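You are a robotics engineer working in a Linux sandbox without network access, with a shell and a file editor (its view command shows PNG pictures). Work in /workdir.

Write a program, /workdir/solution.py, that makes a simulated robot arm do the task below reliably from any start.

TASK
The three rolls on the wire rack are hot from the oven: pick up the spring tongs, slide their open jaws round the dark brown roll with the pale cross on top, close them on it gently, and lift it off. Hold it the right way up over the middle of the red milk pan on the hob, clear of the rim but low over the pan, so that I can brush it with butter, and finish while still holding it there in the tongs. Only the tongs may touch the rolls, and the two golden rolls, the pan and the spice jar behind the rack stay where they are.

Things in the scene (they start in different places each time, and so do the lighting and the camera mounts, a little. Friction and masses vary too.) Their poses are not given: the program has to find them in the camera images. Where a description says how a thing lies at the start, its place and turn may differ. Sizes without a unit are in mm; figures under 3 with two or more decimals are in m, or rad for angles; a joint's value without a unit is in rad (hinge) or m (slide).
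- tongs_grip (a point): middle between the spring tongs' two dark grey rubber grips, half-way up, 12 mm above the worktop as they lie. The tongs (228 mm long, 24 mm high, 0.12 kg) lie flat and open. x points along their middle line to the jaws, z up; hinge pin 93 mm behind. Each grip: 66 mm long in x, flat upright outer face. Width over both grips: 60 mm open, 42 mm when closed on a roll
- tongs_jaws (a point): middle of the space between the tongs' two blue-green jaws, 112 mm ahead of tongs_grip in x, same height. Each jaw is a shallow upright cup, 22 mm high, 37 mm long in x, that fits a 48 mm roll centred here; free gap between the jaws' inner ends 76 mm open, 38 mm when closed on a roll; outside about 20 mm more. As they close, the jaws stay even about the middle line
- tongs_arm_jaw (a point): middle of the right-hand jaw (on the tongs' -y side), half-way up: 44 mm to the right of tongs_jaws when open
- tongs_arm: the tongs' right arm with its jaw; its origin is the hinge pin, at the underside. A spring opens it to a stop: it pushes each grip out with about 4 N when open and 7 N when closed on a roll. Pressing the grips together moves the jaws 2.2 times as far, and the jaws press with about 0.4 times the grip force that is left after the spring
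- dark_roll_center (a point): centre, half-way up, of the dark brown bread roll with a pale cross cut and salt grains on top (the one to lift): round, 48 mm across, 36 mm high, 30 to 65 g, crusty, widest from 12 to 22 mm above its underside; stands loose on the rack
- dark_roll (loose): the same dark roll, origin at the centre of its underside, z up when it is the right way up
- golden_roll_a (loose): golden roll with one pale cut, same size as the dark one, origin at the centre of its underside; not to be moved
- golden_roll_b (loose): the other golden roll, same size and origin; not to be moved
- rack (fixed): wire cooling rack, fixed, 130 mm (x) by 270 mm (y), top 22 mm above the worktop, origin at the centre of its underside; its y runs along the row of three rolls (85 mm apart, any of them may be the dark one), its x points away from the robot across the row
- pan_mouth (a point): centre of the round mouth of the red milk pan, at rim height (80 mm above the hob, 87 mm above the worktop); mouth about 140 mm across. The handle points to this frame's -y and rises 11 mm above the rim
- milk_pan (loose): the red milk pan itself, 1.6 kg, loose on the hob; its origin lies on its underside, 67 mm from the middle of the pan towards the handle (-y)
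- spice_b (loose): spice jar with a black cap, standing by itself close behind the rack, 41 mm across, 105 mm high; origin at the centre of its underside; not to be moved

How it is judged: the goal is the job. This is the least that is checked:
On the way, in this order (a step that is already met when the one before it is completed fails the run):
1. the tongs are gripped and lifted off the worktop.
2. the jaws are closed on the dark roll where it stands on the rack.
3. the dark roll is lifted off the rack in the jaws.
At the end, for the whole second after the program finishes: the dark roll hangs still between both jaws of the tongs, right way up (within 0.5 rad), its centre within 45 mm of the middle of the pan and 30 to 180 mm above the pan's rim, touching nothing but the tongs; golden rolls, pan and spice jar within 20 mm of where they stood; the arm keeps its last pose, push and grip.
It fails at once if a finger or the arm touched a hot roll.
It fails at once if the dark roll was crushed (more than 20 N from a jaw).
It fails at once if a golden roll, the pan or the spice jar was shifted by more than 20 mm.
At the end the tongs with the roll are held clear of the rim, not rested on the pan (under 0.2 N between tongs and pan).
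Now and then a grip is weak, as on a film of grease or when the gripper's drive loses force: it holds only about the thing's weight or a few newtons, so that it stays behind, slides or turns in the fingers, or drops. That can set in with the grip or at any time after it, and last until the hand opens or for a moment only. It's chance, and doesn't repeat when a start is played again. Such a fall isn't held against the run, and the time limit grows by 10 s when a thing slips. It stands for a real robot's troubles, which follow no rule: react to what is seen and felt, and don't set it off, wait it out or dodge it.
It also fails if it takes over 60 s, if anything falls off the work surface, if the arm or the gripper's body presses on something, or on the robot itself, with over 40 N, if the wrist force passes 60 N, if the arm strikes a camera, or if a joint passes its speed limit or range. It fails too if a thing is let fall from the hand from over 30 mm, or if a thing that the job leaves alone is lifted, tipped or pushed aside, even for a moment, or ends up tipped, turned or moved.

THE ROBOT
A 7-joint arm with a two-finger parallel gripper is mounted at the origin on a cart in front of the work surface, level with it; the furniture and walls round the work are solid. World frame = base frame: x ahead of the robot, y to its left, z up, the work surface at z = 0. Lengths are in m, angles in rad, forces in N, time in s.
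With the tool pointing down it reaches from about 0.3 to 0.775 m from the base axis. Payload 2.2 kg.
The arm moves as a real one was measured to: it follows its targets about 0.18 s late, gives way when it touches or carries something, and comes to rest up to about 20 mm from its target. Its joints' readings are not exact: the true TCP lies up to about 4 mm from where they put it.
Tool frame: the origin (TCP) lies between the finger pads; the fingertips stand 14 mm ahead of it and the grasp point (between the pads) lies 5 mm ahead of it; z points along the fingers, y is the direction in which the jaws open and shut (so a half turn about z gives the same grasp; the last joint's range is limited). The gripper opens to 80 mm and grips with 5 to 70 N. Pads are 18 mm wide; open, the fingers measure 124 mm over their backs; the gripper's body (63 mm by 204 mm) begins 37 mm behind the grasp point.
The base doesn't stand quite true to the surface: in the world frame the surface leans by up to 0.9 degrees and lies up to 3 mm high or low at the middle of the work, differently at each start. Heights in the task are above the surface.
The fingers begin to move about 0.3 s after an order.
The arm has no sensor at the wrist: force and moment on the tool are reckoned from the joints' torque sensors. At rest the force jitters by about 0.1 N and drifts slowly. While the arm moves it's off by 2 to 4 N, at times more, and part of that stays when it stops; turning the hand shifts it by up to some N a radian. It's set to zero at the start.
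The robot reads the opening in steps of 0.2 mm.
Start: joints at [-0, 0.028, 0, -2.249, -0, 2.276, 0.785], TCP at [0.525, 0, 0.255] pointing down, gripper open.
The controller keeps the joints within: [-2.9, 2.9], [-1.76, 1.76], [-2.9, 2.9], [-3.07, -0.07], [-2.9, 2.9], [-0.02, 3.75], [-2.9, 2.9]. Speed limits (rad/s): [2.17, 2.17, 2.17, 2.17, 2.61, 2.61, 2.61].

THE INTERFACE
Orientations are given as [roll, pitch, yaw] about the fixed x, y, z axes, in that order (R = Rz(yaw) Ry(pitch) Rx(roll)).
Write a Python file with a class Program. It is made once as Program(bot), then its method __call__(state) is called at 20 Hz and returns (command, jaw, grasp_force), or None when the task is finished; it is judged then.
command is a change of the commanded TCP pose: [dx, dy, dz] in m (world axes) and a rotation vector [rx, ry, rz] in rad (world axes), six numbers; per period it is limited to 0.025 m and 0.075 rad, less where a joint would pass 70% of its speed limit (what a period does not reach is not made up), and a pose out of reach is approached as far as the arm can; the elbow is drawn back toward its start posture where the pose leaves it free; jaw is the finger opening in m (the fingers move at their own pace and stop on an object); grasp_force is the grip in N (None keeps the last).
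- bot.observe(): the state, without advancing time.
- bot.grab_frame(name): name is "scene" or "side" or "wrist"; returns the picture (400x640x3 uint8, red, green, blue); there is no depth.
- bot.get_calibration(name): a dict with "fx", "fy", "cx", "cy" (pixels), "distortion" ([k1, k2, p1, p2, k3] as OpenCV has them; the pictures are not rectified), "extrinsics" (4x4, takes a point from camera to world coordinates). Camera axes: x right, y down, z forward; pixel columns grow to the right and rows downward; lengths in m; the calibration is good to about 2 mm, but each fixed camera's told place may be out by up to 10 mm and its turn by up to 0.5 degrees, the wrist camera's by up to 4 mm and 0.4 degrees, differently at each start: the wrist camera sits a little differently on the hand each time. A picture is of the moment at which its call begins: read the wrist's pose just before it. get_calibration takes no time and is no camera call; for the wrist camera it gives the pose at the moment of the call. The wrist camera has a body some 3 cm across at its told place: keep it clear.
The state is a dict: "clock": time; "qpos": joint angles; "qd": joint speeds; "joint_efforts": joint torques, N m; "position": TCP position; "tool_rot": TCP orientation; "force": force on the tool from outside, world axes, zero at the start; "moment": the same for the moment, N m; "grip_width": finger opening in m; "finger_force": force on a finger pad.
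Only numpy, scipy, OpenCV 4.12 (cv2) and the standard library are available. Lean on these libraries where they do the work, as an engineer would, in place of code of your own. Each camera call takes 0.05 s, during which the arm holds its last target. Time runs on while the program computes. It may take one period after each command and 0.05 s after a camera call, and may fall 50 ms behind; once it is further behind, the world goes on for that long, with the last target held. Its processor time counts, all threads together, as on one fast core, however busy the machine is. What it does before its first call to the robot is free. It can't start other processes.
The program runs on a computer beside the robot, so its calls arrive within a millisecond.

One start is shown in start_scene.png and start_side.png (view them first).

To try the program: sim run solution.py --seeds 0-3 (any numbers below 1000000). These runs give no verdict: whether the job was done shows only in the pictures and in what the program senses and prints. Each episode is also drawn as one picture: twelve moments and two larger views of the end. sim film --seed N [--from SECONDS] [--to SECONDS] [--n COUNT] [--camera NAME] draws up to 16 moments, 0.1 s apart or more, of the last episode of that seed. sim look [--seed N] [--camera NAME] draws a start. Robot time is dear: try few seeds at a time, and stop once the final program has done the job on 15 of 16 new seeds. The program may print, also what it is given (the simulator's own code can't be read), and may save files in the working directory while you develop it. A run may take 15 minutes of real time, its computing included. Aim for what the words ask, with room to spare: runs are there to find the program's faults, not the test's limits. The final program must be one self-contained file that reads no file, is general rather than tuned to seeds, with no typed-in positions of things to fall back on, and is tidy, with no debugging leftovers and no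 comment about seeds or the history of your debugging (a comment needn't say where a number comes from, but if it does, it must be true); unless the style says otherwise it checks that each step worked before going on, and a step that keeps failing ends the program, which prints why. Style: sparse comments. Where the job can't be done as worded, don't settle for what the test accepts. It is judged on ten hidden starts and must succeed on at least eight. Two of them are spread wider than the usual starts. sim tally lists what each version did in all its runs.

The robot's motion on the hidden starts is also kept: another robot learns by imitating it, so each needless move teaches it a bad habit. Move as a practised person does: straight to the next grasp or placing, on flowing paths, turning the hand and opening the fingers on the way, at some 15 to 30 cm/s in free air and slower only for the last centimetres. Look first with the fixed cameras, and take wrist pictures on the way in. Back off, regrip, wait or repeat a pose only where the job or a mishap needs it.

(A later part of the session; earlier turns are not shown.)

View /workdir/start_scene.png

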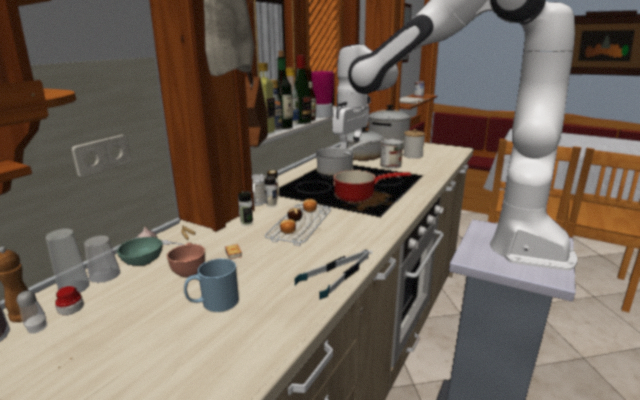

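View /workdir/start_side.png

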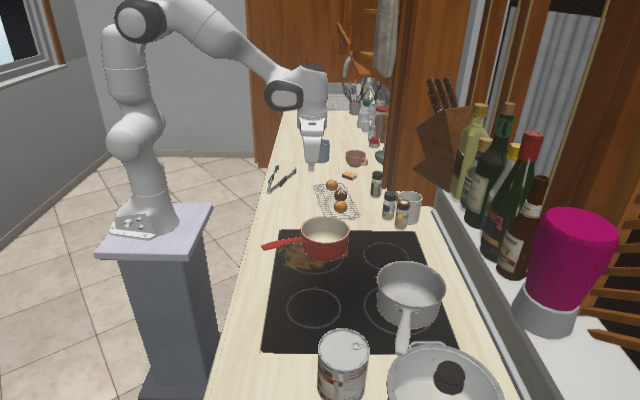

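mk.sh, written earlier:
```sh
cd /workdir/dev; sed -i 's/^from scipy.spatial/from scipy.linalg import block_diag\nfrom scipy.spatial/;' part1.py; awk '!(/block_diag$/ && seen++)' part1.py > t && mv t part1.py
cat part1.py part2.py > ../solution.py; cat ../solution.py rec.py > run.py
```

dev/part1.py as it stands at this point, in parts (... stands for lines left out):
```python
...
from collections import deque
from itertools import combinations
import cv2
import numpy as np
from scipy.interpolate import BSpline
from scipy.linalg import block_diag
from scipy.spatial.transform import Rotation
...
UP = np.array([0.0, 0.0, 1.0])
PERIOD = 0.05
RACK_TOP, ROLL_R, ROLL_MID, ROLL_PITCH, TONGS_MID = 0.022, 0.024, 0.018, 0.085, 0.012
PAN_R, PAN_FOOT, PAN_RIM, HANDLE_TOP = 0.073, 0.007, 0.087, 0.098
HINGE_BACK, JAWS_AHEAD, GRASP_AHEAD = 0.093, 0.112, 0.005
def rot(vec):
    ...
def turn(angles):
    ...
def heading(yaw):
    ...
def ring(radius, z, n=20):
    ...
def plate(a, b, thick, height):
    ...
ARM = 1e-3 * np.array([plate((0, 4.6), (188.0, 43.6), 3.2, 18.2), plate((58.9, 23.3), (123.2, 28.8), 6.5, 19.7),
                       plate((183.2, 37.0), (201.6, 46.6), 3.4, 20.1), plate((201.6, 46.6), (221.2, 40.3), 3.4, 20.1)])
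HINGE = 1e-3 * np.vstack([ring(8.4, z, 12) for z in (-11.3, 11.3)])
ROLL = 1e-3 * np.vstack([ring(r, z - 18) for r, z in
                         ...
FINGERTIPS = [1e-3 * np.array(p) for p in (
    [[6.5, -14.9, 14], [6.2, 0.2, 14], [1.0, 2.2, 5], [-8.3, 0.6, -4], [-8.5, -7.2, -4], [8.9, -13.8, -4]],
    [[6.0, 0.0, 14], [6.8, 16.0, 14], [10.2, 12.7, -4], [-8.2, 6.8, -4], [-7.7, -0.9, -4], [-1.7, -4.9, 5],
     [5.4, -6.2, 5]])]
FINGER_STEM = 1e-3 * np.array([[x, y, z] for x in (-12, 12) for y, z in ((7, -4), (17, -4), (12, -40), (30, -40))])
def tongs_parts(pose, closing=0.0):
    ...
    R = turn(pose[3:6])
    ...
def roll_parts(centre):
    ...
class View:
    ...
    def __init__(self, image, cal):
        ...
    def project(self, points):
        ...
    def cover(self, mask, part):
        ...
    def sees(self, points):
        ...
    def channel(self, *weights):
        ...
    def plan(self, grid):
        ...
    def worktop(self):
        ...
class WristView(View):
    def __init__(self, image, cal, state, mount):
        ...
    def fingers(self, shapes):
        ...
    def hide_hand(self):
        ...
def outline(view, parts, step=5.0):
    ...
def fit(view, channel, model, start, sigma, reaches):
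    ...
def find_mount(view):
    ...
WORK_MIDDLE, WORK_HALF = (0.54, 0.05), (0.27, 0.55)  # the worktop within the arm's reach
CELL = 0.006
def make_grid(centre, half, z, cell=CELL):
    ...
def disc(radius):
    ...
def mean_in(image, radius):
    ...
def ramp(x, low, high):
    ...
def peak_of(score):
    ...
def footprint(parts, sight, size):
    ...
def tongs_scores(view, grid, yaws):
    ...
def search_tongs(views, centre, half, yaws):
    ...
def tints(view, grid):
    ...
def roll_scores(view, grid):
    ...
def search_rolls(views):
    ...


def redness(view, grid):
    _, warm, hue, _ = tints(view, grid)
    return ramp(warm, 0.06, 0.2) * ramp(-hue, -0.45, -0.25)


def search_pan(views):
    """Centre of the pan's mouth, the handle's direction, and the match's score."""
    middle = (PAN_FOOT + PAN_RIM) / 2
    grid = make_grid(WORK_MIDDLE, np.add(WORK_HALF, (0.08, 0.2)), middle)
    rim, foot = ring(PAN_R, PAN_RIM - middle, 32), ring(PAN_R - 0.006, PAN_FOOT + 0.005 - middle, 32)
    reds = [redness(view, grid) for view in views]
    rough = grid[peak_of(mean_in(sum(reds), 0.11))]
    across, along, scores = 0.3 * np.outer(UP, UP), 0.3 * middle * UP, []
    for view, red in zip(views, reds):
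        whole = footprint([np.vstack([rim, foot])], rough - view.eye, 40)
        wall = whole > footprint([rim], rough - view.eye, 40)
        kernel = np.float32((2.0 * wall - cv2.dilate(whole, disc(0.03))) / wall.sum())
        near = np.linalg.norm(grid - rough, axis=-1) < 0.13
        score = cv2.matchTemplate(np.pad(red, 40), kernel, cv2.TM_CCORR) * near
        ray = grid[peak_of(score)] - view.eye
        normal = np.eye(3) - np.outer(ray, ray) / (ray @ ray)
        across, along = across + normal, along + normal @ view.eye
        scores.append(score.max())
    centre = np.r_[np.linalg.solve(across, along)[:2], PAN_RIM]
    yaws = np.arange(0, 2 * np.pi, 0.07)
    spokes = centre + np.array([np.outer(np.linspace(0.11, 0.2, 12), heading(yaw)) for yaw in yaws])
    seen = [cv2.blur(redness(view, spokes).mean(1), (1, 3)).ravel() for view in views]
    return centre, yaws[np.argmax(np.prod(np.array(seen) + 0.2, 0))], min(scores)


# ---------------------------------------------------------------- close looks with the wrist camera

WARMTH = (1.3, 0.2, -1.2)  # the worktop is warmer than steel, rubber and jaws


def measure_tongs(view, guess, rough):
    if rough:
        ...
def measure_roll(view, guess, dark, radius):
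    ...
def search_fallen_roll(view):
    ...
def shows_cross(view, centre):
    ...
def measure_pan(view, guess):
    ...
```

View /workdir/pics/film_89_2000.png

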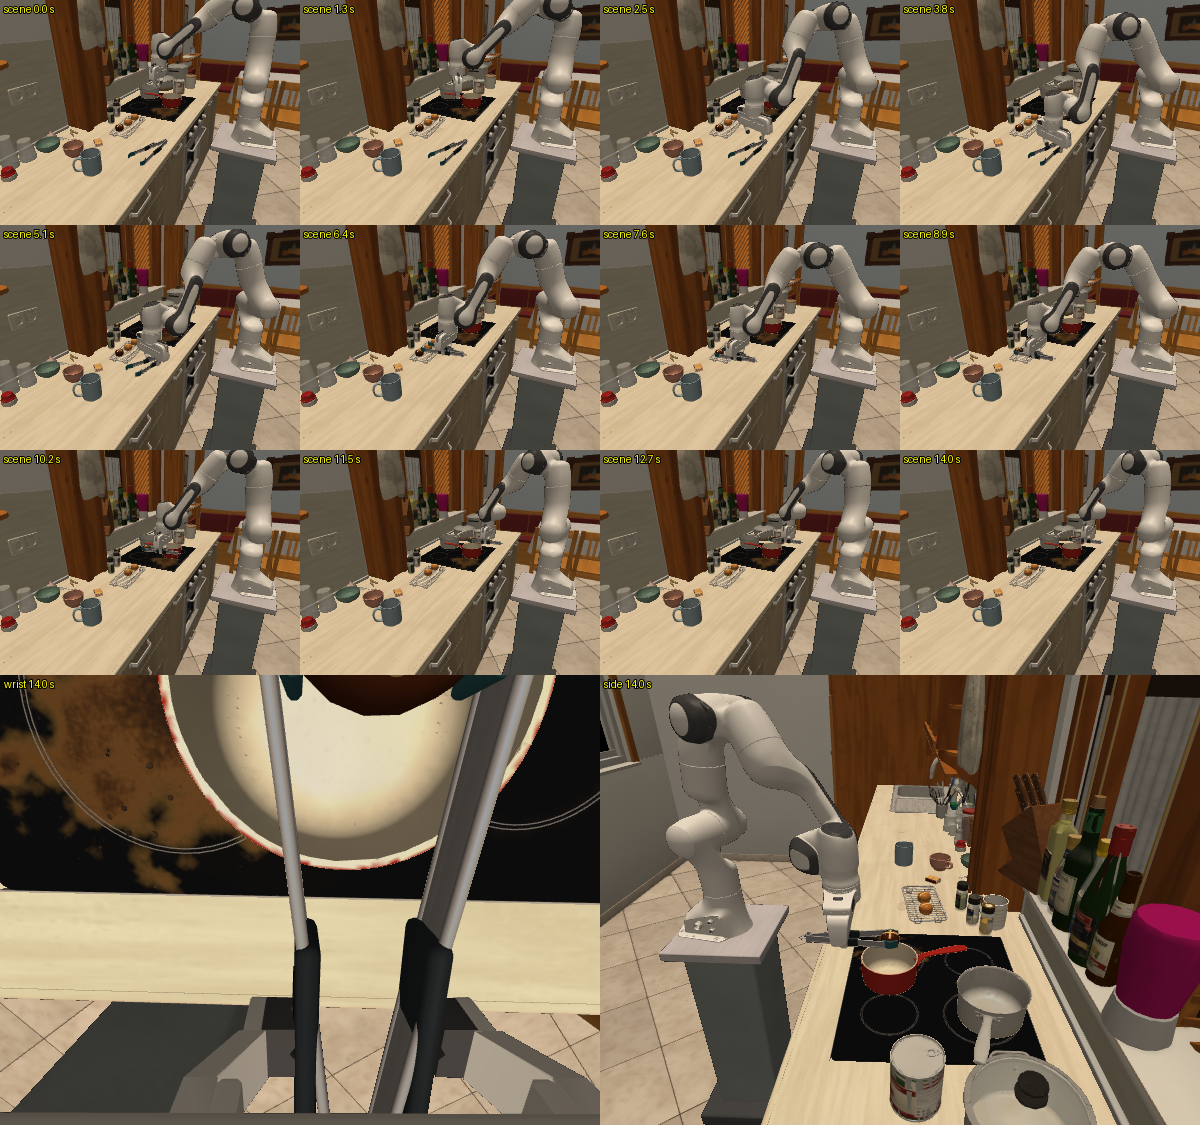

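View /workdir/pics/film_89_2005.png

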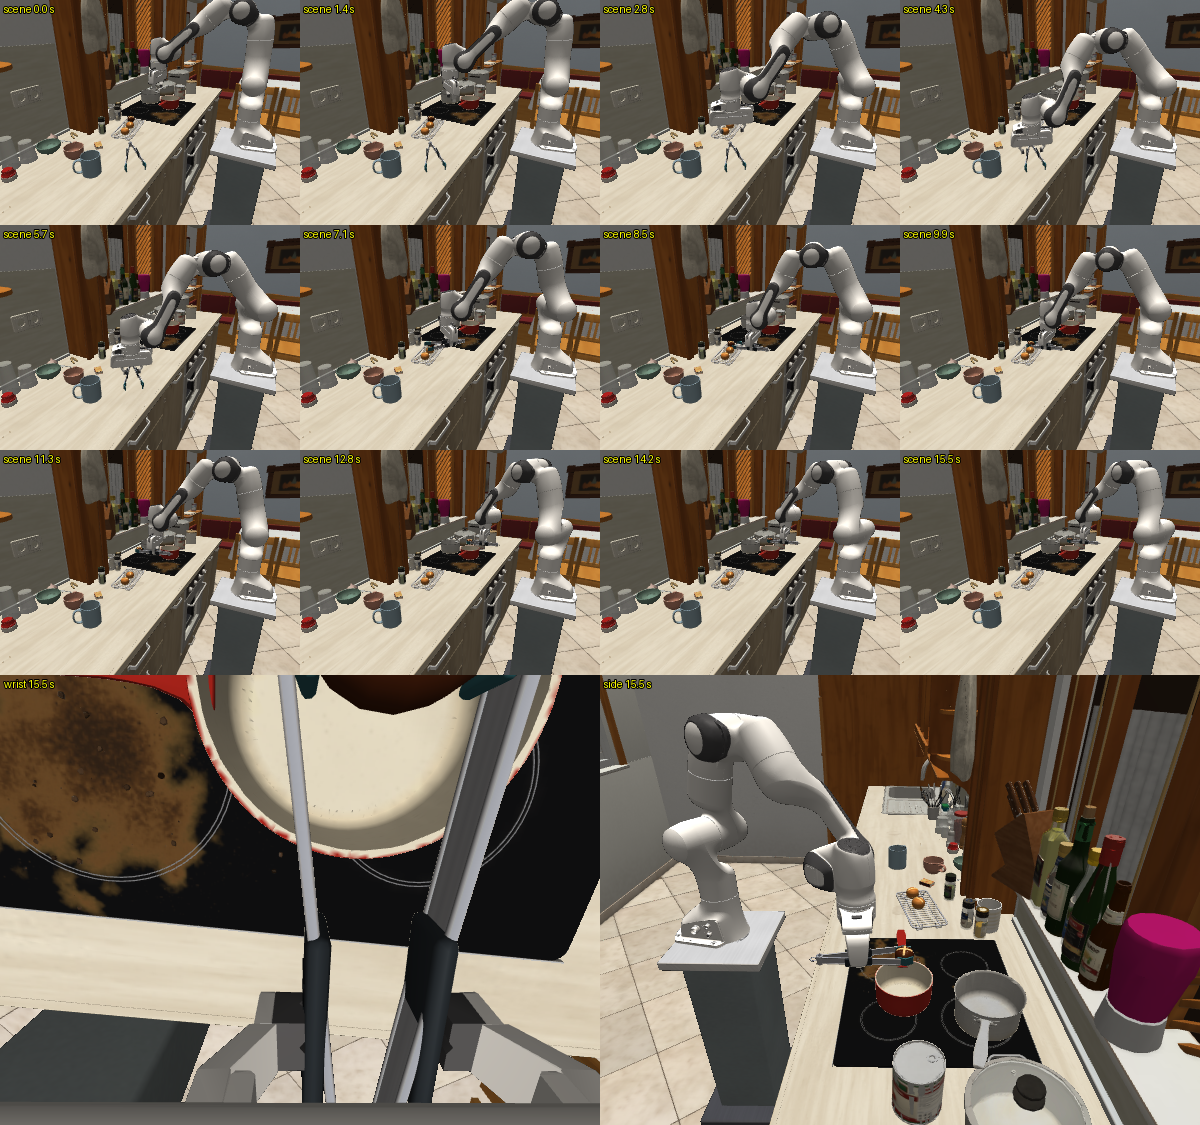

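```bash
cd /workdir && sim run solution.py --seeds 2008-2015 | sed 's/(forces.*limit)//' | grep -v printed
```

```text
seed 2008: ran (14.49 s, 0.29 s of it while the program computed)
  peaks : {'wrist_N': 2.98, 'joint_speed': 0.4}
    Holding the dark roll over the pan.
seed 2009: ran (13.72 s, 0.27 s of it while the program computed)
  peaks : {'wrist_N': 2.77, 'joint_speed': 0.31}
    Holding the dark roll over the pan.
seed 2010: ran (12.72 s, 0.28 s of it while the program computed)
  peaks : {'wrist_N': 2.8, 'joint_speed': 0.28}
    Holding the dark roll over the pan.
seed 2011: ran (1.7 s, 0.25 s of it while the program computed)
  peaks : {'wrist_N': 0.05, 'joint_speed': 0.0}
    Giving up: the red pan was not found
seed 2012: ran (13.07 s, 0.07 s of it while the program computed)
  peaks : {'wrist_N': 2.61, 'joint_speed': 0.33}
    Holding the dark roll over the pan.
seed 2013: ran (12.83 s, 0.08 s of it while the program computed)
  peaks : {'wrist_N': 2.84, 'joint_speed': 0.62}
    Holding the dark roll over the pan.
seed 2014: ran (13.21 s, 0.16 s of it while the program computed)
  peaks : {'wrist_N': 2.86, 'joint_speed': 0.51}
    Holding the dark roll over the pan.
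seed 2015: ran (14.52 s, 0.12 s of it while the program computed)
  peaks : {'wrist_N': 3.01, 'joint_speed': 0.51}
    Holding the dark roll over the pan.
seed 2008 drawn, picture: /workdir/pics/film_97_2008.png
seed 2009 drawn, picture: /workdir/pics/film_97_2009.png
seed 2010 drawn, picture: /workdir/pics/film_97_2010.png
seed 2012 drawn, picture: /workdir/pics/film_97_2012.png
seed 2013 drawn, picture: /workdir/pics/film_97_2013.png
seed 2014 drawn, picture: /workdir/pics/film_97_2014.png
seed 2015 drawn, picture: /workdir/pics/film_97_2015.png
8 run
```

```bash
cd /workdir && sim look --seed 2011 --camera side; sim look --seed 2011 --camera scene; ls dev dev/data | head -150; cat dev/tc.py; cat dev/cap*.py
```

```text
picture: /workdir/pics/look_7.png
picture: /workdir/pics/look_8.png
dev:
an.py
c0.png
c1.png
cal.py
cap0.py
ctl.py
data
e.png
emu.py
emu.sh
ends.py
exp1.py
f.png
go.sh
ident.py
ident2.py
kin.py
l.txt
m.npy
m2.npy
mk.sh
o0.png
o1.png
out.txt
part1.py
part2.py
pics
plant.npy
plant0.01.npy
plant0.02.npy
plant0.03.npy
plant0.05.npy
rec.py
run.py
run_drive.py
run_droop.py
run_drop.py
run_pivot.py
run_tilt.py
run_turn.py
sf.py
shape.py
sr.py
st.py
st2.py
st3.py
tc.py
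trk.py
v.py
vis.py
z.png

dev/data:
exp1.pkl
r26753382.pkl
r27105234.pkl
r27106029.pkl
r27108702.pkl
r27113118.pkl
r27217485.pkl
r27218874.pkl
r27219094.pkl
r27219703.pkl
r27263355.pkl
r27270681.pkl
r27273113.pkl
r27413650.pkl
r27452965.pkl
r27511949.pkl
r27579550.pkl
r27654639.pkl
r27656859.pkl
r27658122.pkl
r27660780.pkl
r27693546.pkl
r27694308.pkl
r27697999.pkl
r27704695.pkl
r27731086.pkl
r27736412.pkl
r27743346.pkl
r27745320.pkl
r27842884.pkl
r27901361.pkl
r27946826.pkl
r28001336.pkl
r28177988.pkl
r28253449.pkl
r28348343.pkl
r28420561.pkl
r28563144.pkl
s0_1799225238107600513.pkl
s0_1799225238371146410.pkl
s0_1799225268665566044.pkl
s0_1799225272579942978.pkl
s0_1799225273054535198.pkl
s0_1799225273234457817.pkl
s0_1799225279409449887.pkl
s0_1799225287307551194.pkl
s0_1799225287592044332.pkl
s0_1799225289464168151.pkl
s0_1799225291379042982.pkl
s0_1799225294598639018.pkl
s0_1799225294823288543.pkl
s0_1799225297877670302.pkl
s0_1799225299125589514.pkl
s0_1799225301300633013.pkl
s0_1799226001265340418.pkl
s0_1799226001277952603.pkl
s0_1799226001416139839.pkl
s0_1799226001598747624.pkl
s0_1799226015764741448.pkl
s0_1799226018320793615.pkl
s0_1799226019146139808.pkl
s0_1799226019817887972.pkl
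s0_1799226024038278192.pkl
s0_1799226028238092161.pkl
s0_1799226028857100310.pkl
s0_1799226029898484858.pkl
s0_1799226035027769159.pkl
s0_1799226038731002541.pkl
s0_1799226040670691220.pkl
s0_1799226043506651999.pkl
s0_1799226045391360245.pkl
s0_1799226048039983737.pkl
s0_1799226050052662527.pkl
s0_1799226054061502363.pkl
s0_1799226055387256617.pkl
s0_1799226059105251856.pkl
s0_1799226060134370663.pkl
s0_1799226062786977172.pkl
from v import load,save,grid as G,up,ortho
from part1 import *
import time
np.set_printoptions(precision=2,suppress=True,linewidth=220)
D=load();ims=[]
def f(m,g,k=3): return '--' if m is None else str(np.round((m[0]-g)[:k]*1e3).astype(int))
for n,d in enumerate(D):
  t0=time.process_time();V=[View(*d[k]) for k in('scene','side')]
  T,ts=search_tongs(V,(0.52,0.2),(0.27,0.4),np.arange(0,2*np.pi,np.pi/18));t1=time.process_time()
  w=WristView(*d['wrist'],d['state'],np.zeros(3)).hide_hand();Rl,rs=search_rolls(V+[w]);t2=time.process_time();c,h,ps=search_pan(V);t3=time.process_time()
  w=WristView(*d['wrist'],d['state'],np.zeros(3));m=find_mount(w);w=WristView(*d['wrist'],d['state'],m).hide_hand();t4=time.process_time()
  mt=measure_tongs(w,T,True) if w.sees(np.vstack(tongs_parts(T)))>.6 else None;t5=time.process_time()
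  mr=[measure_roll(w,r,i==0,.045) for i,r in enumerate(Rl)];t6=time.process_time();mp=measure_pan(w,c)
  print(n,'%.2f %.2f %.2f h%.2f'%(ts,rs,ps,h),'T',f(mt,T),'R',*[f(a,b) for a,b in zip(mr,Rl)],'P',f(mp,c),np.round(np.diff([t0,t1,t2,t3,t4,t5,t6,time.process_time()])*1e3))
  im=cv2.convertScaleAbs(w.image,alpha=1.1);im[w.hidden>0]//=2
  L=[(np.vstack(tongs_parts(T)),(0,0,255)),(ring(.024,0)+Rl[0],(255,0,255)),(ring(.024,0)+Rl[1],(0,160,0)),(ring(.024,0)+Rl[2],(0,160,0)),(c+np.outer(np.linspace(.07,.2,12),heading(h)),(0,255,255))]
  if mp:L.append((ring(.072,0,40)+mp[0],(0,255,255)))
  for P,col in L:
      for p in w.project(P):cv2.circle(im,tuple(np.round(p).astype(int)),2,col,-1)
  ims.append(cv2.putText(cv2.resize(im,(384,240),interpolation=cv2.INTER_AREA),str(n),(5,230),0,.7,(255,0,0),2))
save('c0',G(ims,5))
import numpy as np, pickle, time, os
class Program:
    def __init__(s,bot):
        s.bot=bot
    def __call__(s,st):
        d={'state':st}
        for n in ('scene','side','wrist'):
            c=s.bot.get_calibration(n); d[n]=(s.bot.grab_frame(n),c)
        k=len([f for f in os.listdir('/workdir/dev/data') if f.startswith('s0_')])
        pickle.dump(d,open('/workdir/dev/data/s0_%d.pkl'%time.time_ns(),'wb'))
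        np.set_printoptions(precision=4,suppress=True)
        if k<2:
            print(st)
            for n in ('scene','side','wrist'): print(n,d[n][1])
        return None
```

View /workdir/pics/look_7.png

View /workdir/pics/look_8.png

```bash
cd /workdir && sim run dev/cap0.py --seeds 2011 | tail -3; cat dev/v.py; cd dev; python3 tc.py
```

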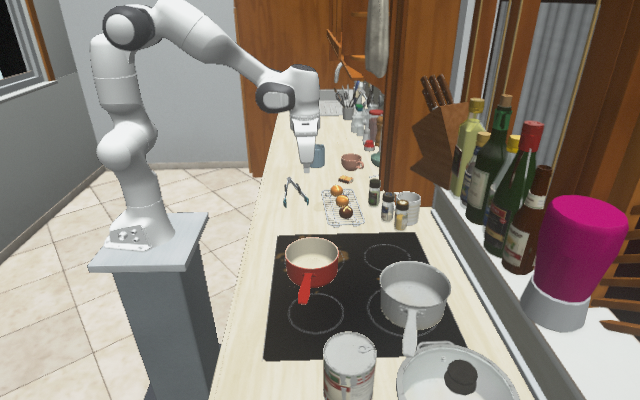

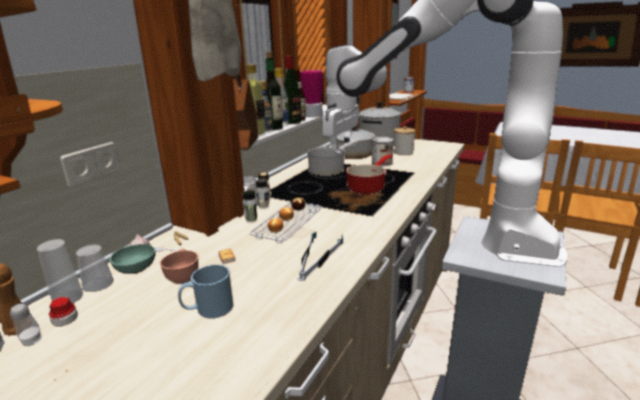

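```text
seed 2011: ran (1.45 s)
  peaks (forces smoothed over 0.04 s; joint_speed as a share of its limit): {'wrist_N': 0.05, 'joint_speed': 0.0}
1 run
import numpy as np,pickle,glob,cv2
def load(): return [pickle.load(open(f,'rb')) for f in sorted(glob.glob('/workdir/dev/data/s0_*'))]
def proj(c,P):
    E=c['extrinsics'];p=(P-E[:3,3])@E[:3,:3]
    x=p[...,0]/p[...,2];y=p[...,1]/p[...,2];k=1+c['distortion'][0]*(x*x+y*y)
    return np.stack([c['fx']*x*k+c['cx'],c['fy']*y*k+c['cy']],-1)
def ortho(img,c,z,x0=.25,x1=.85,y0=-.5,y1=.6,res=.002):
    X,Y=np.meshgrid(np.arange(x1,x0,-res),np.arange(y1,y0,-res),indexing='ij')
    uv=proj(c,np.stack([X,Y,X*0+z],-1)).astype(np.float32)
    return cv2.remap(img,uv[...,0],uv[...,1],cv2.INTER_CUBIC)
def save(n,im): cv2.imwrite('/workdir/dev/'+n+'.png',im[...,::-1])
def back(c,uv,z):
    K=np.array([[c['fx'],0,c['cx']],[0,c['fy'],c['cy']],[0,0,1]])
    n=cv2.undistortPoints(np.array(uv,float).reshape(-1,1,2),K,c['distortion']).reshape(-1,2)
    E=c['extrinsics'];d=np.c_[n,np.ones(len(n))]@E[:3,:3].T
    return E[:3,3]+d*((z-E[2,3])/d[:,2])[:,None]
up=lambda a,k:cv2.resize(a,None,fx=k,fy=k,interpolation=cv2.INTER_CUBIC)
def overlay(view,parts,k=2,gain=1.4):
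    from vis import outline
    im=up(cv2.convertScaleAbs(view.image,alpha=gain),k)
    e,t,px,n=outline(view,parts,3)
    for p in px: cv2.circle(im,tuple(np.round(((p+.5)*k-.5)*8).astype(int)),6,(255,0,255),-1,cv2.LINE_AA,3)
    return im
def grid(ims,n):
    ims=list(ims)
    while len(ims)%n:ims.append(ims[0]*0)
    return np.vstack([np.hstack(ims[i:i+n]) for i in range(0,len(ims),n)])
0 0.64 1.04 0.73 h3.85 T -- R [ 6 -1 -2] [9 2 0] [7 1 1] P [ 2 -7  1] [112.  56.  27.   8.   0.  24.   6.]
1 0.64 1.03 0.71 h2.73 T -- R [  4 -11  -5] [ 0 -6 -5] [-5 -6 -2] P [-9 -9  3] [102.  57.  29.   8.   0.  23.   5.]
2 0.70 0.98 0.73 h4.41 T -- R [  9 -17  -3] [  6 -13  -2] [  9 -11  -3] P [ -8 -21   1] [99. 56. 28.  6.  0. 22.  6.]
3 0.76 0.94 0.69 h2.17 T -- R [ 5 -6  0] [-1  0 -2] [ 2 -3 -3] P [-8 -5  1] [100.  56.  28.   6.   0.  22.   5.]
4 0.65 0.98 0.70 h3.64 T [14 -5 -4] R -- -- [-5  4  1] P -- [98. 57. 27.  6. 42. 14.  0.]
5 0.62 1.05 0.72 h3.50 T [ 4  3 -7] R [-1  2 -4] [-3  2 -6] [-4  2 -4] P [-12  -3   1] [98. 56. 28.  6. 42. 22.  6.]
6 0.65 0.99 0.70 h4.34 T [  0 -14  -3] R [-4 -2 -3] [-10  -1   0] [-12  -1  -3] P -- [103.  57.  27.   7.  41.  22.   0.]
7 0.56 0.97 0.66 h1.61 T -- R -- [ 6 -4 -2] [11 -6 -2] P -- [99. 55. 27.  7.  0. 18.  0.]
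8 0.63 0.96 0.74 h4.69 T -- R -- [ 3 -5 -5] -- P [  4 -14   5] [96. 56. 27.  7.  0. 15.  6.]
9 0.56 0.92 0.63 h2.52 T [ 3  5 -6] R [ 3 -1 -7] [  7 -13  -6] [-8  9 -4] P [-10   5   2] [99. 56. 27.  6. 43. 22.  5.]
10 0.48 0.86 0.60 h3.57 T [ 12 -25  -2] R [ 7 -8 -2] [-2 15  0] [ 5 -6  0] P [  3 -20   3] [97. 55. 27.  6. 42. 22.  6.]
11 0.75 1.02 0.45 h0.14 T -- R [ 6  0 -4] [ 8  2 -5] [ 3  2 -1] P [ 2 -9  6] [99. 58. 27.  7.  0. 23.  6.]
12 0.50 0.96 0.72 h1.75 T [ 12  -9 -12] R [  5 -13  -5] [ 0 -8 -7] [ 3 -4 -8] P [ -7 -14   0] [96. 55. 27.  7. 43. 22.  5.]
13 0.58 1.02 0.75 h4.90 T -- R [ 8 -1 -3] [ 3  0 -2] [10 -5  0] P [-4 -6  1] [96. 55. 27.  6.  0. 22.  5.]
14 0.67 0.98 0.67 h5.39 T [ 14   1 -10] R -- [ 5 -2 -1] -- P [  1 -12   3] [96. 57. 30. 10. 42. 21.  6.]
15 0.61 0.97 0.71 h5.46 T [14 -8 -4] R [14 -5 -5] [ 0  1 -4] [ 8 -3 -4] P [ 0 -6 -2] [96. 54. 27.  6. 41. 21.  6.]
16 0.71 0.98 0.64 h3.01 T [  5  -1 -12] R -- [ -2 -12  -1] [-2 -6 -3] P -- [96. 55. 28.  6. 42. 25.  1.]
17 0.55 0.98 0.44 h1.68 T -- R [10 -3 -6] [ 4 -4 -3] [ 5  2 -5] P -- [94. 55. 28.  6.  0. 22.  0.]
18 0.66 0.96 0.68 h0.70 T [ 8  4 -6] R -- [ 0  0 -1] [-1  7 -2] P -- [95. 56. 27.  7. 42. 17.  0.]
19 0.56 0.85 0.71 h1.61 T [ 25 -26 -10] R [ 8 -4 -4] [ 9 -6 -6] [ 12 -14  -3] P [  3 -20   0] [94. 55. 27.  6. 41. 22.  5.]
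20 0.71 1.01 0.74 h2.03 T -- R [-2  4 -1] [-2 12 -3] [-2  7 -3] P [-6  6  7] [97. 55. 28.  6.  0. 21.  6.]
21 0.61 0.98 0.69 h2.87 T -- R [ 3  2 -1] -- -- P [-8 -4  0] [97. 55. 27.  6.  0. 13.  5.]
22 0.65 1.02 0.74 h5.53 T -- R [ 5 -2 -6] [ 3  3 -2] [ 2 -3 -3] P [  1 -10   2] [98. 55. 27.  7.  0. 22.  5.]
23 0.54 1.01 0.68 h0.77 T [10 -2 -5] R [ 5 -3 -3] [ 5  3 -6] [ 0 -1 -2] P [ -4 -10   2] [93. 55. 28.  7. 43. 22.  5.]
24 0.64 0.98 0.71 h1.19 T [ 15 -13  -4] R [ 1 -5  0] [ 6 -6 -2] [  2 -17   2] P [-7  1  1] [98. 57. 28.  6. 43. 23.  6.]
25 0.67 1.00 0.72 h2.24 T [ 13 -25  -6] R [ 4 -8 -3] [ 4 -1 -6] [ 2 -1 -1] P -- [100.  56.  28.   6.  42.  22.   5.]
26 0.55 1.04 0.70 h0.56 T [13  8 -7] R [ 9  1 -4] [ 5 -2 -2] [-2  2  1] P -- [98. 55. 27.  7. 41. 21.  1.]
27 0.57 1.05 0.76 h0.42 T -- R [ 1 -3  2] [ 0  3 -1] [ 4 -3 -4] P [-5 -6  4] [96. 55. 27.  7.  0. 22.  5.]
28 0.62 1.03 0.75 h3.64 T [  6   2 -11] R [-1 -1 -9] [-7  4 -5] [-1  4 -7] P [-8 -3  1] [96. 57. 28.  7. 43. 23.  5.]
29 0.71 0.99 0.70 h1.47 T [15  1 -7] R [ 4 -5  0] [ 3  1 -3] [ 2 -2 -1] P [-7 -9  1] [98. 57. 28.  7. 43. 22.  5.]
30 0.58 0.99 0.74 h2.73 T -- R [ 8 -8 -7] [-2 -3 -4] [-2 -1  1] P [ -6 -21   1] [100.  57.  28.   6.   0.  22.   5.]
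31 0.54 0.99 0.58 h2.59 T [13  2 -6] R -- [-3  7 -5] [-3 12 -5] P [-18   7   0] [99. 57. 27.  7. 42. 18.  5.]
32 0.65 1.03 0.76 h2.38 T -- R [ 1 -4  0] [ 4 -3 -2] [ 6 -1 -2] P [-1 -4  7] [96. 57. 29.  6.  0. 23.  6.]
33 0.43 0.97 0.72 h2.80 T [ 10 -15  -5] R [12 -7 -1] [2 2 0] [ 7  1 -2] P [-1 -8  4] [99. 57. 27.  7. 42. 22.  6.]
34 0.73 0.96 0.60 h1.26 T -- R -- [  4 -10   0] [ 7 -5 -2] P -- [95. 57. 29.  7.  0. 18.  0.]
35 0.66 1.01 0.74 h3.85 T -- R [ 6 -7 -5] [ 6 -8 -3] [11 -8 -1] P [  0 -13   3] [97. 57. 28.  6.  0. 22.  6.]
36 0.69 0.95 0.68 h2.66 T [ 19  20 -12] R [14 12 -8] [ 6  6 -4] -- P [1 0 1] [98. 56. 27.  7. 44. 18.  5.]
37 0.63 1.03 0.70 h1.89 T -- R [ 5 -6 -1] [ 5 -4 -2] [ 8 -3 -4] P [ 1 -7  1] [97. 56. 28.  6.  0. 22.  6.]
38 0.68 0.99 0.72 h2.87 T [ 8 -5 -8] R -- [ 2 -4 -2] [ 2 -8 -2] P [-8 -8  1] [98. 57. 28.  7. 43. 18.  5.]
39 0.65 1.02 0.73 h2.17 T [ 8 -4 -3] R [ 4 -6 -1] [ 4 -3  1] [ 1 -2  1] P [-4 -1  3] [101.  55.  28.   7.  43.  23.   6.]
40 0.57 0.93 0.00 h1.54 T [ 9  3 -5] R [-3  2 -1] [-1 -5 -4] [ 0 -5 -3] P -- [98. 55. 27.  7. 42. 21.  0.]
```

```bash
cd /workdir/dev && cat > pr.py <<'E'
from v import load,save,grid as G,up
from part1 import *
np.set_printoptions(precision=2,suppress=True,linewidth=220)
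D=load();ims=[]
for n in (40,17,11,31,0):
  d=D[n];V=[View(*d[k]) for k in('scene','side')]
  g=make_grid(WORK_MIDDLE, np.add(WORK_HALF, (0.08, 0.2)), .047)
  row=[]
  for v in V:
    r=redness(v,g);rgb,_=v.plan(g);print(n,v.worktop)
    row+=[np.uint8(np.clip(rgb*220,0,255)),np.uint8(np.dstack([r*255]*3))]
  reds=[redness(v,g) for v in V];m=mean_in(sum(reds),.11);print(g[peak_of(m)],m.max(),search_pan(V))
  ims.append(np.hstack(row))
save('e',up(np.vstack(ims),1.5))
E
python3 pr.py
```

View /workdir/dev/e.png

```text
40 [234.58 226.63 207.88]
40 [227.7  223.04 205.8 ]
[ 0.19 -0.7   0.05] 0.85190856 (array([ 0.22, -0.7 ,  0.09]), np.float64(1.54), np.float32(3.1303784e-08))
17 [215.45 201.7  180.22]
17 [233.87 226.84 206.84]
[ 0.49 -0.35  0.05] 0.7776209 (array([ 0.55, -0.41,  0.09]), np.float64(1.6800000000000002), np.float32(0.43596458))
11 [234.94 227.23 210.35]
11 [228.82 223.22 208.82]
[ 0.54 -0.11  0.05] 0.7544496 (array([ 0.53, -0.12,  0.09]), np.float64(0.14), np.float32(0.4544829))
31 [232.75 226.71 210.37]
31 [231.62 227.52 214.44]
[ 0.59 -0.27  0.05] 0.95704406 (array([ 0.61, -0.27,  0.09]), np.float64(2.5900000000000003), np.float32(0.5821141))
0 [220.03 206.42 183.18]
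0 [232.43 226.27 206.18]
[ 0.58 -0.21  0.05] 0.90739924 (array([ 0.61, -0.22,  0.09]), np.float64(3.8500000000000005), np.float32(0.72698975))
```

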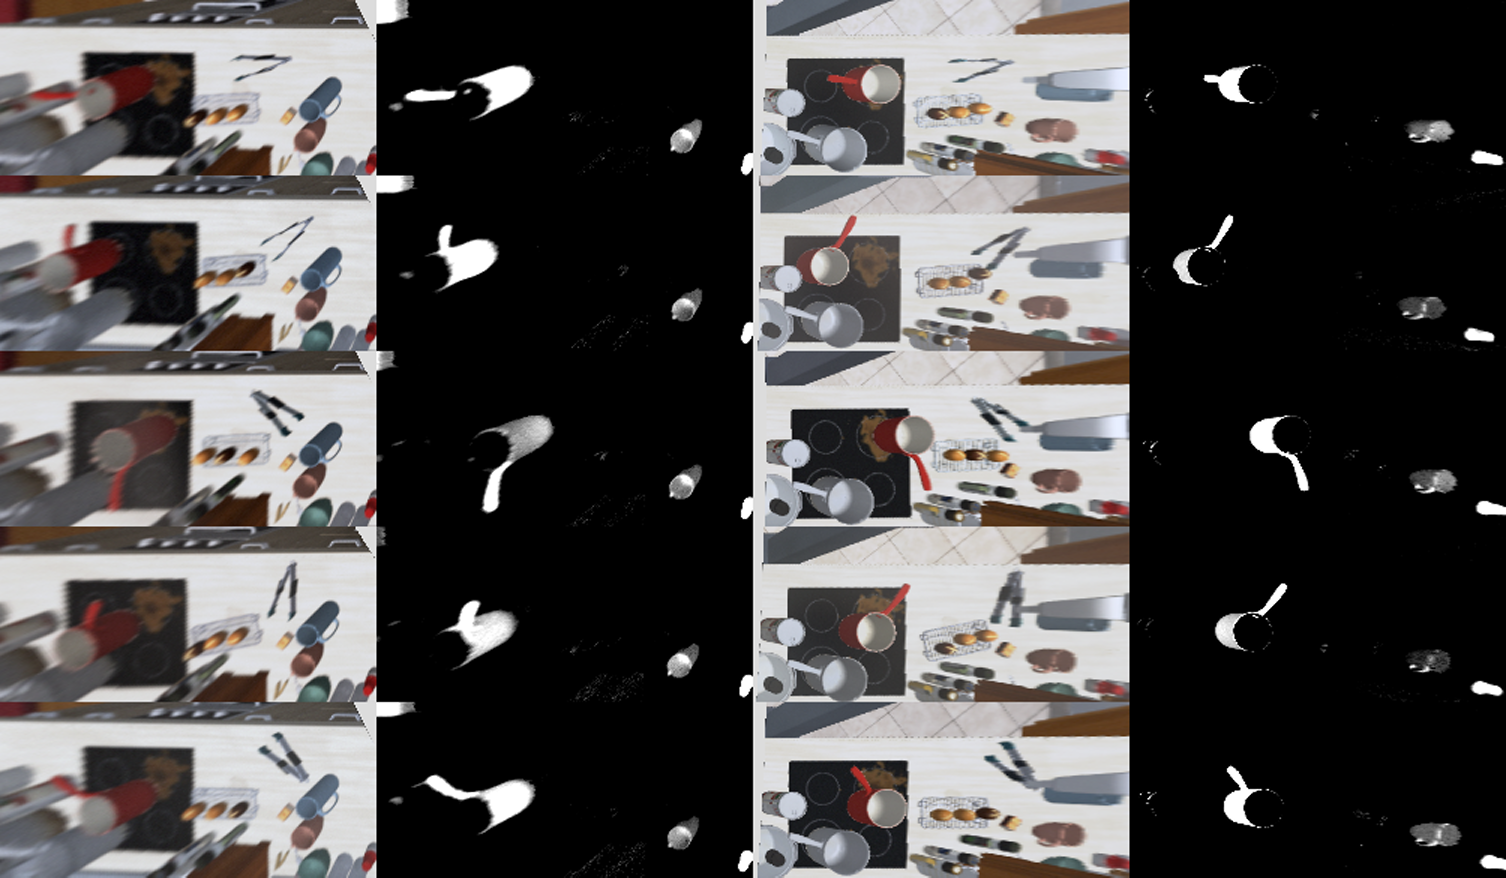

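```bash
cd /workdir/dev && python3 - <<'E'
s=open('part1.py').read()
a="rough = grid[peak_of(mean_in(sum(reds), 0.11))]"
assert a in s
s=s.replace(a,"rough = grid[peak_of(np.prod([mean_in(red, 0.11) for red in reds], 0))]")
open('part1.py','w').write(s)
E
sh mk.sh
cat > mg.py <<'E'
from v import load
from part1 import *
np.set_printoptions(precision=3,suppress=True,linewidth=220)
import sys
for n,d in enumerate(load()):
  V=[View(*d[k]) for k in('scene','side')]
  g=make_grid(WORK_MIDDLE, np.add(WORK_HALF, (0.08, 0.2)), .047)
  m=np.prod([mean_in(redness(v,g),.11) for v in V],0);p=g[peak_of(m)];far=np.linalg.norm(g-p,axis=-1)>.22
  c,h,ps=search_pan(V)
  g2=make_grid(WORK_MIDDLE, WORK_HALF, TONGS_MID);yaws=np.arange(36)*np.pi/18
  sc=[tongs_scores(v,g2,yaws) for v in V]
  tot=sum(np.array([cv2.dilate(s,np.ones((5,5))) for s in x])+.1*x for x in sc)/2
  k,i,j=peak_of(tot);f2=np.linalg.norm(g2-g2[i,j],axis=-1)>.13;dy=abs((yaws-yaws[k]+np.pi)%(2*np.pi)-np.pi)>.8
  k2,i2,j2=peak_of(tot*f2)
  w=WristView(*d['wrist'],d['state'],np.zeros(3)).hide_hand();Rl,rs=search_rolls(V+[w])
  print(n,'pan %.3f 2nd %.3f'%(m.max(),m[far].max()),c[:2],'off',(c-p)[:2],'%.2f'%ps,'| tongs %.2f far %.2f yaw %.2f'%(tot.max(),(tot*f2).max(),tot[dy].max()),g2[i,j,:2],g2[i2,j2,:2],'rolls %.2f'%rs)
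E
python3 mg.py
```

```text
0 pan 0.193 2nd 0.160 [ 0.606 -0.224] off [ 0.024 -0.004] 0.73 | tongs 0.61 far 0.28 yaw 0.41 [0.456 0.428] [0.75 0.29] rolls 1.04
1 pan 0.201 2nd 0.064 [ 0.606 -0.19 ] off [0.024 0.006] 0.72 | tongs 0.63 far 0.25 yaw 0.36 [0.462 0.338] [0.774 0.14 ] rolls 1.03
2 pan 0.140 2nd 0.086 [ 0.637 -0.167] off [ 0.019 -0.001] 0.76 | tongs 0.70 far 0.30 yaw 0.37 [0.444 0.398] [0.774 0.152] rolls 0.98
3 pan 0.189 2nd 0.139 [ 0.539 -0.216] off [ 0.011 -0.008] 0.70 | tongs 0.77 far 0.28 yaw 0.42 [0.474 0.332] [0.504 0.494] rolls 0.94
4 pan 0.181 2nd 0.104 [ 0.611 -0.298] off [ 0.029 -0.006] 0.70 | tongs 0.65 far 0.29 yaw 0.31 [0.456 0.356] [0.774 0.158] rolls 0.98
5 pan 0.207 2nd 0.097 [ 0.631 -0.181] off [ 0.025 -0.003] 0.72 | tongs 0.63 far 0.32 yaw 0.35 [0.456 0.212] [0.78  0.116] rolls 1.05
6 pan 0.168 2nd 0.134 [ 0.602 -0.302] off [0.026 0.002] 0.69 | tongs 0.65 far 0.27 yaw 0.36 [0.402 0.326] [0.78  0.116] rolls 0.99
7 pan 0.163 2nd 0.138 [ 0.568 -0.318] off [ 0.01  -0.014] 0.66 | tongs 0.56 far 0.28 yaw 0.33 [0.438 0.392] [0.564 0.434] rolls 0.97
8 pan 0.176 2nd 0.065 [ 0.558 -0.142] off [0.012 0.   ] 0.74 | tongs 0.63 far 0.26 yaw 0.28 [0.45  0.368] [0.792 0.17 ] rolls 0.96
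9 pan 0.197 2nd 0.121 [ 0.608 -0.211] off [ 0.02  -0.015] 0.63 | tongs 0.56 far 0.23 yaw 0.29 [0.468 0.242] [0.768 0.134] rolls 0.92
10 pan 0.192 2nd 0.126 [ 0.532 -0.194] off [ 0.022 -0.004] 0.61 | tongs 0.47 far 0.25 yaw 0.26 [0.432 0.344] [0.774 0.212] rolls 0.86
11 pan 0.142 2nd 0.114 [ 0.531 -0.119] off [-0.009 -0.007] 0.45 | tongs 0.73 far 0.30 yaw 0.40 [0.444 0.338] [0.78  0.176] rolls 1.02
12 pan 0.209 2nd 0.086 [ 0.638 -0.218] off [ 0.014 -0.016] 0.72 | tongs 0.52 far 0.23 yaw 0.25 [0.402 0.248] [0.78  0.242] rolls 0.96
13 pan 0.202 2nd 0.151 [ 0.573 -0.248] off [ 0.015 -0.01 ] 0.75 | tongs 0.56 far 0.28 yaw 0.30 [0.468 0.368] [0.78 0.14] rolls 1.02
14 pan 0.149 2nd 0.057 [ 0.477 -0.156] off [-0.009  0.01 ] 0.66 | tongs 0.68 far 0.27 yaw 0.39 [0.426 0.344] [0.774 0.182] rolls 0.98
15 pan 0.142 2nd 0.142 [ 0.515 -0.199] off [-0.001 -0.003] 0.72 | tongs 0.62 far 0.26 yaw 0.29 [0.492 0.248] [0.762 0.152] rolls 0.97
16 pan 0.175 2nd 0.051 [ 0.531 -0.326] off [ 0.027 -0.004] 0.64 | tongs 0.69 far 0.28 yaw 0.40 [0.456 0.302] [0.774 0.14 ] rolls 0.98
17 pan 0.101 2nd 0.053 [ 0.553 -0.415] off [ 0.025 -0.003] 0.49 | tongs 0.55 far 0.31 yaw 0.31 [0.456 0.398] [0.744 0.194] rolls 0.98
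18 pan 0.190 2nd 0.082 [ 0.534 -0.319] off [-0.012 -0.015] 0.69 | tongs 0.66 far 0.26 yaw 0.39 [0.474 0.23 ] [0.774 0.152] rolls 0.96
19 pan 0.236 2nd 0.113 [ 0.629 -0.21 ] off [ 0.005 -0.014] 0.72 | tongs 0.56 far 0.26 yaw 0.38 [0.45  0.392] [0.582 0.386] rolls 0.85
20 pan 0.205 2nd 0.114 [ 0.571 -0.172] off [ 0.013 -0.012] 0.74 | tongs 0.72 far 0.26 yaw 0.38 [0.45  0.422] [0.372 0.314] rolls 1.01
21 pan 0.246 2nd 0.132 [ 0.628 -0.236] off [0.028 0.002] 0.69 | tongs 0.60 far 0.23 yaw 0.33 [0.486 0.398] [0.78  0.146] rolls 0.98
22 pan 0.201 2nd 0.111 [ 0.489 -0.197] off [-0.009 -0.001] 0.75 | tongs 0.67 far 0.30 yaw 0.33 [0.45  0.374] [0.768 0.104] rolls 1.02
23 pan 0.184 2nd 0.039 [ 0.593 -0.221] off [-0.001 -0.007] 0.68 | tongs 0.55 far 0.28 yaw 0.28 [0.492 0.194] [0.75  0.314] rolls 1.01
24 pan 0.213 2nd 0.107 [ 0.567 -0.239] off [-0.009 -0.025] 0.71 | tongs 0.65 far 0.26 yaw 0.35 [0.474 0.278] [ 0.3   -0.244] rolls 0.98
25 pan 0.216 2nd 0.075 [ 0.621 -0.253] off [ 0.015 -0.021] 0.72 | tongs 0.65 far 0.29 yaw 0.36 [0.474 0.194] [0.774 0.146] rolls 1.00
26 pan 0.196 2nd 0.130 [ 0.547 -0.302] off [-0.005 -0.016] 0.70 | tongs 0.60 far 0.27 yaw 0.37 [0.474 0.29 ] [0.774 0.176] rolls 1.04
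27 pan 0.229 2nd 0.120 [ 0.564 -0.21 ] off [ 0.006 -0.014] 0.76 | tongs 0.54 far 0.23 yaw 0.33 [0.462 0.422] [0.504 0.296] rolls 1.05
28 pan 0.243 2nd 0.081 [ 0.608 -0.199] off [0.02  0.003] 0.76 | tongs 0.62 far 0.28 yaw 0.33 [0.486 0.278] [0.774 0.098] rolls 1.03
29 pan 0.209 2nd 0.124 [ 0.539 -0.254] off [-0.007 -0.01 ] 0.70 | tongs 0.70 far 0.29 yaw 0.38 [0.468 0.296] [0.756 0.176] rolls 0.99
30 pan 0.266 2nd 0.094 [ 0.666 -0.187] off [ 0.03  -0.003] 0.74 | tongs 0.58 far 0.29 yaw 0.39 [0.486 0.386] [0.78  0.098] rolls 0.99
31 pan 0.174 2nd 0.126 [ 0.612 -0.271] off [ 0.03  -0.003] 0.58 | tongs 0.53 far 0.32 yaw 0.33 [0.462 0.398] [0.774 0.104] rolls 0.99
32 pan 0.243 2nd 0.146 [ 0.567 -0.129] off [ 0.015 -0.011] 0.76 | tongs 0.62 far 0.27 yaw 0.38 [0.474 0.356] [0.516 0.482] rolls 1.03
33 pan 0.192 2nd 0.116 [ 0.578 -0.186] off [ 0.02  -0.002] 0.73 | tongs 0.40 far 0.21 yaw 0.25 [0.474 0.398] [0.774 0.116] rolls 0.97
34 pan 0.145 2nd 0.102 [ 0.527 -0.419] off [-0.007 -0.025] 0.62 | tongs 0.71 far 0.30 yaw 0.39 [0.456 0.362] [0.558 0.446] rolls 0.96
35 pan 0.212 2nd 0.108 [ 0.6  -0.17] off [ 0.024 -0.004] 0.74 | tongs 0.67 far 0.25 yaw 0.36 [0.462 0.374] [0.384 0.266] rolls 1.01
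36 pan 0.242 2nd 0.023 [ 0.629 -0.194] off [ 0.023 -0.004] 0.68 | tongs 0.71 far 0.32 yaw 0.38 [0.486 0.254] [0.798 0.128] rolls 0.95
37 pan 0.177 2nd 0.112 [ 0.519 -0.2  ] off [ 0.009 -0.004] 0.70 | tongs 0.63 far 0.31 yaw 0.37 [0.396 0.398] [0.498 0.482] rolls 1.03
38 pan 0.225 2nd 0.060 [ 0.679 -0.15 ] off [ 0.025 -0.002] 0.73 | tongs 0.66 far 0.28 yaw 0.34 [0.504 0.272] [0.768 0.308] rolls 0.99
39 pan 0.215 2nd 0.134 [ 0.582 -0.217] off [ 0.006 -0.021] 0.73 | tongs 0.65 far 0.31 yaw 0.39 [0.438 0.206] [0.78  0.164] rolls 1.02
40 pan 0.156 2nd 0.104 [ 0.539 -0.228] off [0.011 0.004] 0.72 | tongs 0.58 far 0.31 yaw 0.26 [0.462 0.296] [0.774 0.146] rolls 0.93
```

```bash
cd /workdir/dev && python3 - <<'E'
s=open('part1.py').read()
i=s.index('def search_pan');j=s.index('# ---------------------------------------------------------------- close looks')
s=s[:i]+'''def match_pan(views, rough):
    """How well the pan's red wall matches near a place in every view, and the centre of its mouth."""
    middle, grid = rough[2], make_grid(rough[:2], (0.36, 0.36), rough[2])
    rim, foot = ring(PAN_R, PAN_RIM - middle, 32), ring(PAN_R - 0.006, PAN_FOOT + 0.005 - middle, 32)
    across, along, scores = 0.3 * np.outer(UP, UP), 0.3 * middle * UP, []
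    for view in views:
        whole = footprint([np.vstack([rim, foot])], rough - view.eye, 40)
        wall = whole > footprint([rim], rough - view.eye, 40)
        kernel = np.float32((2.0 * wall - cv2.dilate(whole, disc(0.03))) / wall.sum())
        score = cv2.matchTemplate(redness(view, grid), kernel, cv2.TM_CCORR)
        ray = grid[40:, 40:][peak_of(score)] - view.eye
        normal = np.eye(3) - np.outer(ray, ray) / (ray @ ray)
        across, along = across + normal, along + normal @ view.eye
        scores.append(score.max())
    return min(scores), np.r_[np.linalg.solve(across, along)[:2], PAN_RIM]


def search_pan(views):
    """Centre of the pan's mouth, the handle's direction, and the match's score."""
    grid = make_grid(WORK_MIDDLE, np.add(WORK_HALF, 0.08), (PAN_FOOT + PAN_RIM) / 2)
    red, matches = np.prod([mean_in(redness(view, grid), 0.11) for view in views], 0), []
    for _ in range(3):
        i, j = peak_of(red)
        matches.append(match_pan(views, grid[i, j]))
        cv2.circle(red, (int(j), int(i)), round(0.2 / CELL), 0, -1)
    score, centre = max(matches, key=lambda match: match[0])
    yaws = np.arange(0, 2 * np.pi, 0.07)
    spokes = centre + np.array([np.outer(np.linspace(0.11, 0.2, 12), heading(yaw)) for yaw in yaws])
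    seen = [cv2.blur(redness(view, spokes).mean(1), (1, 3)).ravel() for view in views]
    return centre, yaws[np.argmax(np.prod(np.array(seen) + 0.2, 0))], score


'''+s[j:]
open('part1.py','w').write(s)
E
sh mk.sh
cat > mg2.py <<'E'
from v import load
import part1,time
from part1 import *
np.set_printoptions(precision=3,suppress=True,linewidth=220)
o=part1.match_pan;L=[]
def mp(v,r):
    x=o(v,r);L.append(x);return x
part1.match_pan=mp
for n,d in enumerate(load()):
  V=[View(*d[k]) for k in('scene','side')];L.clear();t=time.process_time()
  c,h,ps=search_pan(V)
  print(n,c[:2],'h%.2f'%h,' | '.join('%.2f %s'%(s,p[:2].round(2)) for s,p in L),'%dms'%((time.process_time()-t)*1e3))
E
python3 mg2.py
```

```text
0 [ 0.606 -0.224] h3.85 0.73 [ 0.61 -0.22] | 0.23 [0.71 0.54] | 0.07 [ 0.49 -0.22] 74ms
1 [ 0.606 -0.19 ] h2.80 0.72 [ 0.61 -0.19] | 0.31 [0.72 0.52] | 0.26 [ 0.51 -0.05] 71ms
2 [ 0.637 -0.167] h4.41 0.76 [ 0.64 -0.17] | 0.27 [0.72 0.55] | 0.00 [ 0.73 -0.39] 71ms
3 [ 0.539 -0.216] h2.17 0.70 [ 0.54 -0.22] | 0.22 [0.71 0.54] | 0.00 [0.51 0.1 ] 70ms
4 [ 0.611 -0.298] h3.71 0.70 [ 0.61 -0.3 ] | 0.17 [0.71 0.54] | 0.02 [ 0.63 -0.5 ] 72ms
5 [ 0.631 -0.181] h3.50 0.72 [ 0.63 -0.18] | 0.20 [0.72 0.53] | 0.00 [ 0.72 -0.42] 72ms
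6 [ 0.602 -0.302] h4.34 0.69 [ 0.6 -0.3] | 0.21 [0.73 0.54] | 0.04 [ 0.64 -0.5 ] 71ms
7 [ 0.568 -0.318] h1.61 0.66 [ 0.57 -0.32] | 0.18 [0.71 0.55] | 0.05 [ 0.52 -0.12] 71ms
8 [ 0.558 -0.142] h4.69 0.74 [ 0.56 -0.14] | 0.17 [0.7  0.54] | 0.00 [ 0.54 -0.34] 70ms
9 [ 0.608 -0.211] h2.52 0.63 [ 0.61 -0.21] | 0.11 [0.71 0.51] | 0.00 [0.55 0.11] 71ms
10 [ 0.532 -0.194] h3.57 0.61 [ 0.53 -0.19] | 0.27 [0.72 0.56] | 0.01 [ 0.61 -0.44] 70ms
11 [ 0.531 -0.119] h0.14 0.45 [ 0.53 -0.12] | 0.24 [0.7  0.53] | 0.15 [ 0.66 -0.09] 71ms
12 [ 0.638 -0.218] h1.75 0.72 [ 0.64 -0.22] | 0.25 [0.71 0.55] | 0.01 [0.67 0.07] 78ms
13 [ 0.573 -0.248] h4.90 0.75 [ 0.57 -0.25] | 0.29 [0.71 0.54] | 0.04 [ 0.62 -0.48] 72ms
14 [ 0.477 -0.156] h5.39 0.66 [ 0.48 -0.16] | 0.26 [0.71 0.55] | 0.06 [ 0.59 -0.27] 68ms
15 [ 0.515 -0.199] h5.46 0.72 [ 0.51 -0.2 ] | 0.29 [0.72 0.54] | 0.11 [ 0.63 -0.3 ] 70ms
16 [ 0.531 -0.326] h3.01 0.64 [ 0.53 -0.33] | 0.23 [0.71 0.55] | 0.13 [ 0.42 -0.21] 70ms
17 [ 0.553 -0.415] h1.68 0.49 [ 0.55 -0.42] | 0.27 [ 0.46 -0.29] | 0.16 [0.72 0.53] 72ms
18 [ 0.534 -0.319] h0.70 0.69 [ 0.53 -0.32] | 0.14 [0.7  0.51] | 0.24 [ 0.59 -0.21] 70ms
19 [ 0.629 -0.21 ] h1.61 0.72 [ 0.63 -0.21] | 0.21 [0.71 0.55] | 0.01 [0.64 0.11] 73ms
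20 [ 0.571 -0.172] h2.03 0.74 [ 0.57 -0.17] | 0.23 [0.72 0.53] | 0.00 [0.58 0.13] 71ms
21 [ 0.628 -0.236] h2.87 0.69 [ 0.63 -0.24] | 0.35 [0.71 0.53] | -0.00 [ 0.47 -0.04] 73ms
22 [ 0.489 -0.197] h5.53 0.75 [ 0.49 -0.2 ] | 0.26 [0.71 0.53] | 0.12 [ 0.6  -0.28] 69ms
23 [ 0.593 -0.221] h0.77 0.68 [ 0.59 -0.22] | 0.22 [0.7  0.53] | 0.22 [ 0.63 -0.13] 72ms
24 [ 0.567 -0.239] h1.19 0.71 [ 0.57 -0.24] | 0.26 [0.73 0.54] | 0.01 [0.61 0.07] 71ms
25 [ 0.621 -0.253] h2.24 0.72 [ 0.62 -0.25] | 0.31 [0.71 0.55] | 0.01 [0.58 0.06] 73ms
26 [ 0.547 -0.302] h0.56 0.70 [ 0.55 -0.3 ] | 0.32 [0.72 0.54] | 0.26 [ 0.62 -0.24] 69ms
27 [ 0.564 -0.21 ] h0.42 0.76 [ 0.56 -0.21] | 0.42 [0.71 0.54] | 0.10 [ 0.64 -0.18] 71ms
28 [ 0.608 -0.199] h3.64 0.76 [ 0.61 -0.2 ] | 0.32 [0.72 0.54] | 0.01 [ 0.65 -0.43] 69ms
29 [ 0.539 -0.254] h1.47 0.70 [ 0.54 -0.25] | 0.27 [0.71 0.55] | 0.00 [0.54 0.07] 72ms
30 [ 0.666 -0.187] h2.73 0.74 [ 0.67 -0.19] | 0.28 [0.71 0.54] | 0.01 [0.6  0.12] 70ms
31 [ 0.612 -0.271] h2.59 0.58 [ 0.61 -0.27] | 0.12 [0.72 0.54] | 0.00 [0.56 0.04] 71ms
32 [ 0.567 -0.129] h2.38 0.76 [ 0.57 -0.13] | 0.31 [0.71 0.54] | 0.00 [0.45 0.13] 70ms
33 [ 0.578 -0.186] h2.80 0.73 [ 0.58 -0.19] | 0.40 [0.72 0.53] | 0.17 [ 0.48 -0.06] 72ms
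34 [ 0.527 -0.419] h1.26 0.62 [ 0.53 -0.42] | 0.24 [0.73 0.54] | 0.00 [ 0.56 -0.12] 72ms
35 [ 0.6  -0.17] h3.85 0.74 [ 0.6  -0.17] | 0.26 [0.72 0.53] | 0.04 [ 0.48 -0.17] 73ms
36 [ 0.629 -0.194] h2.66 0.68 [ 0.63 -0.19] | 0.16 [0.7  0.52] | 0.01 [0.57 0.1 ] 70ms
37 [ 0.519 -0.2  ] h1.89 0.70 [ 0.52 -0.2 ] | 0.27 [0.71 0.54] | 0.01 [0.54 0.09] 72ms
38 [ 0.679 -0.15 ] h2.87 0.73 [ 0.68 -0.15] | 0.28 [0.72 0.53] | 0.25 [ 0.58 -0.01] 69ms
39 [ 0.582 -0.217] h2.17 0.73 [ 0.58 -0.22] | 0.25 [0.73 0.54] | 0.01 [0.54 0.1 ] 70ms
40 [ 0.539 -0.228] h4.62 0.72 [ 0.54 -0.23] | 0.23 [0.71 0.53] | 0.03 [ 0.6  -0.54] 70ms
```

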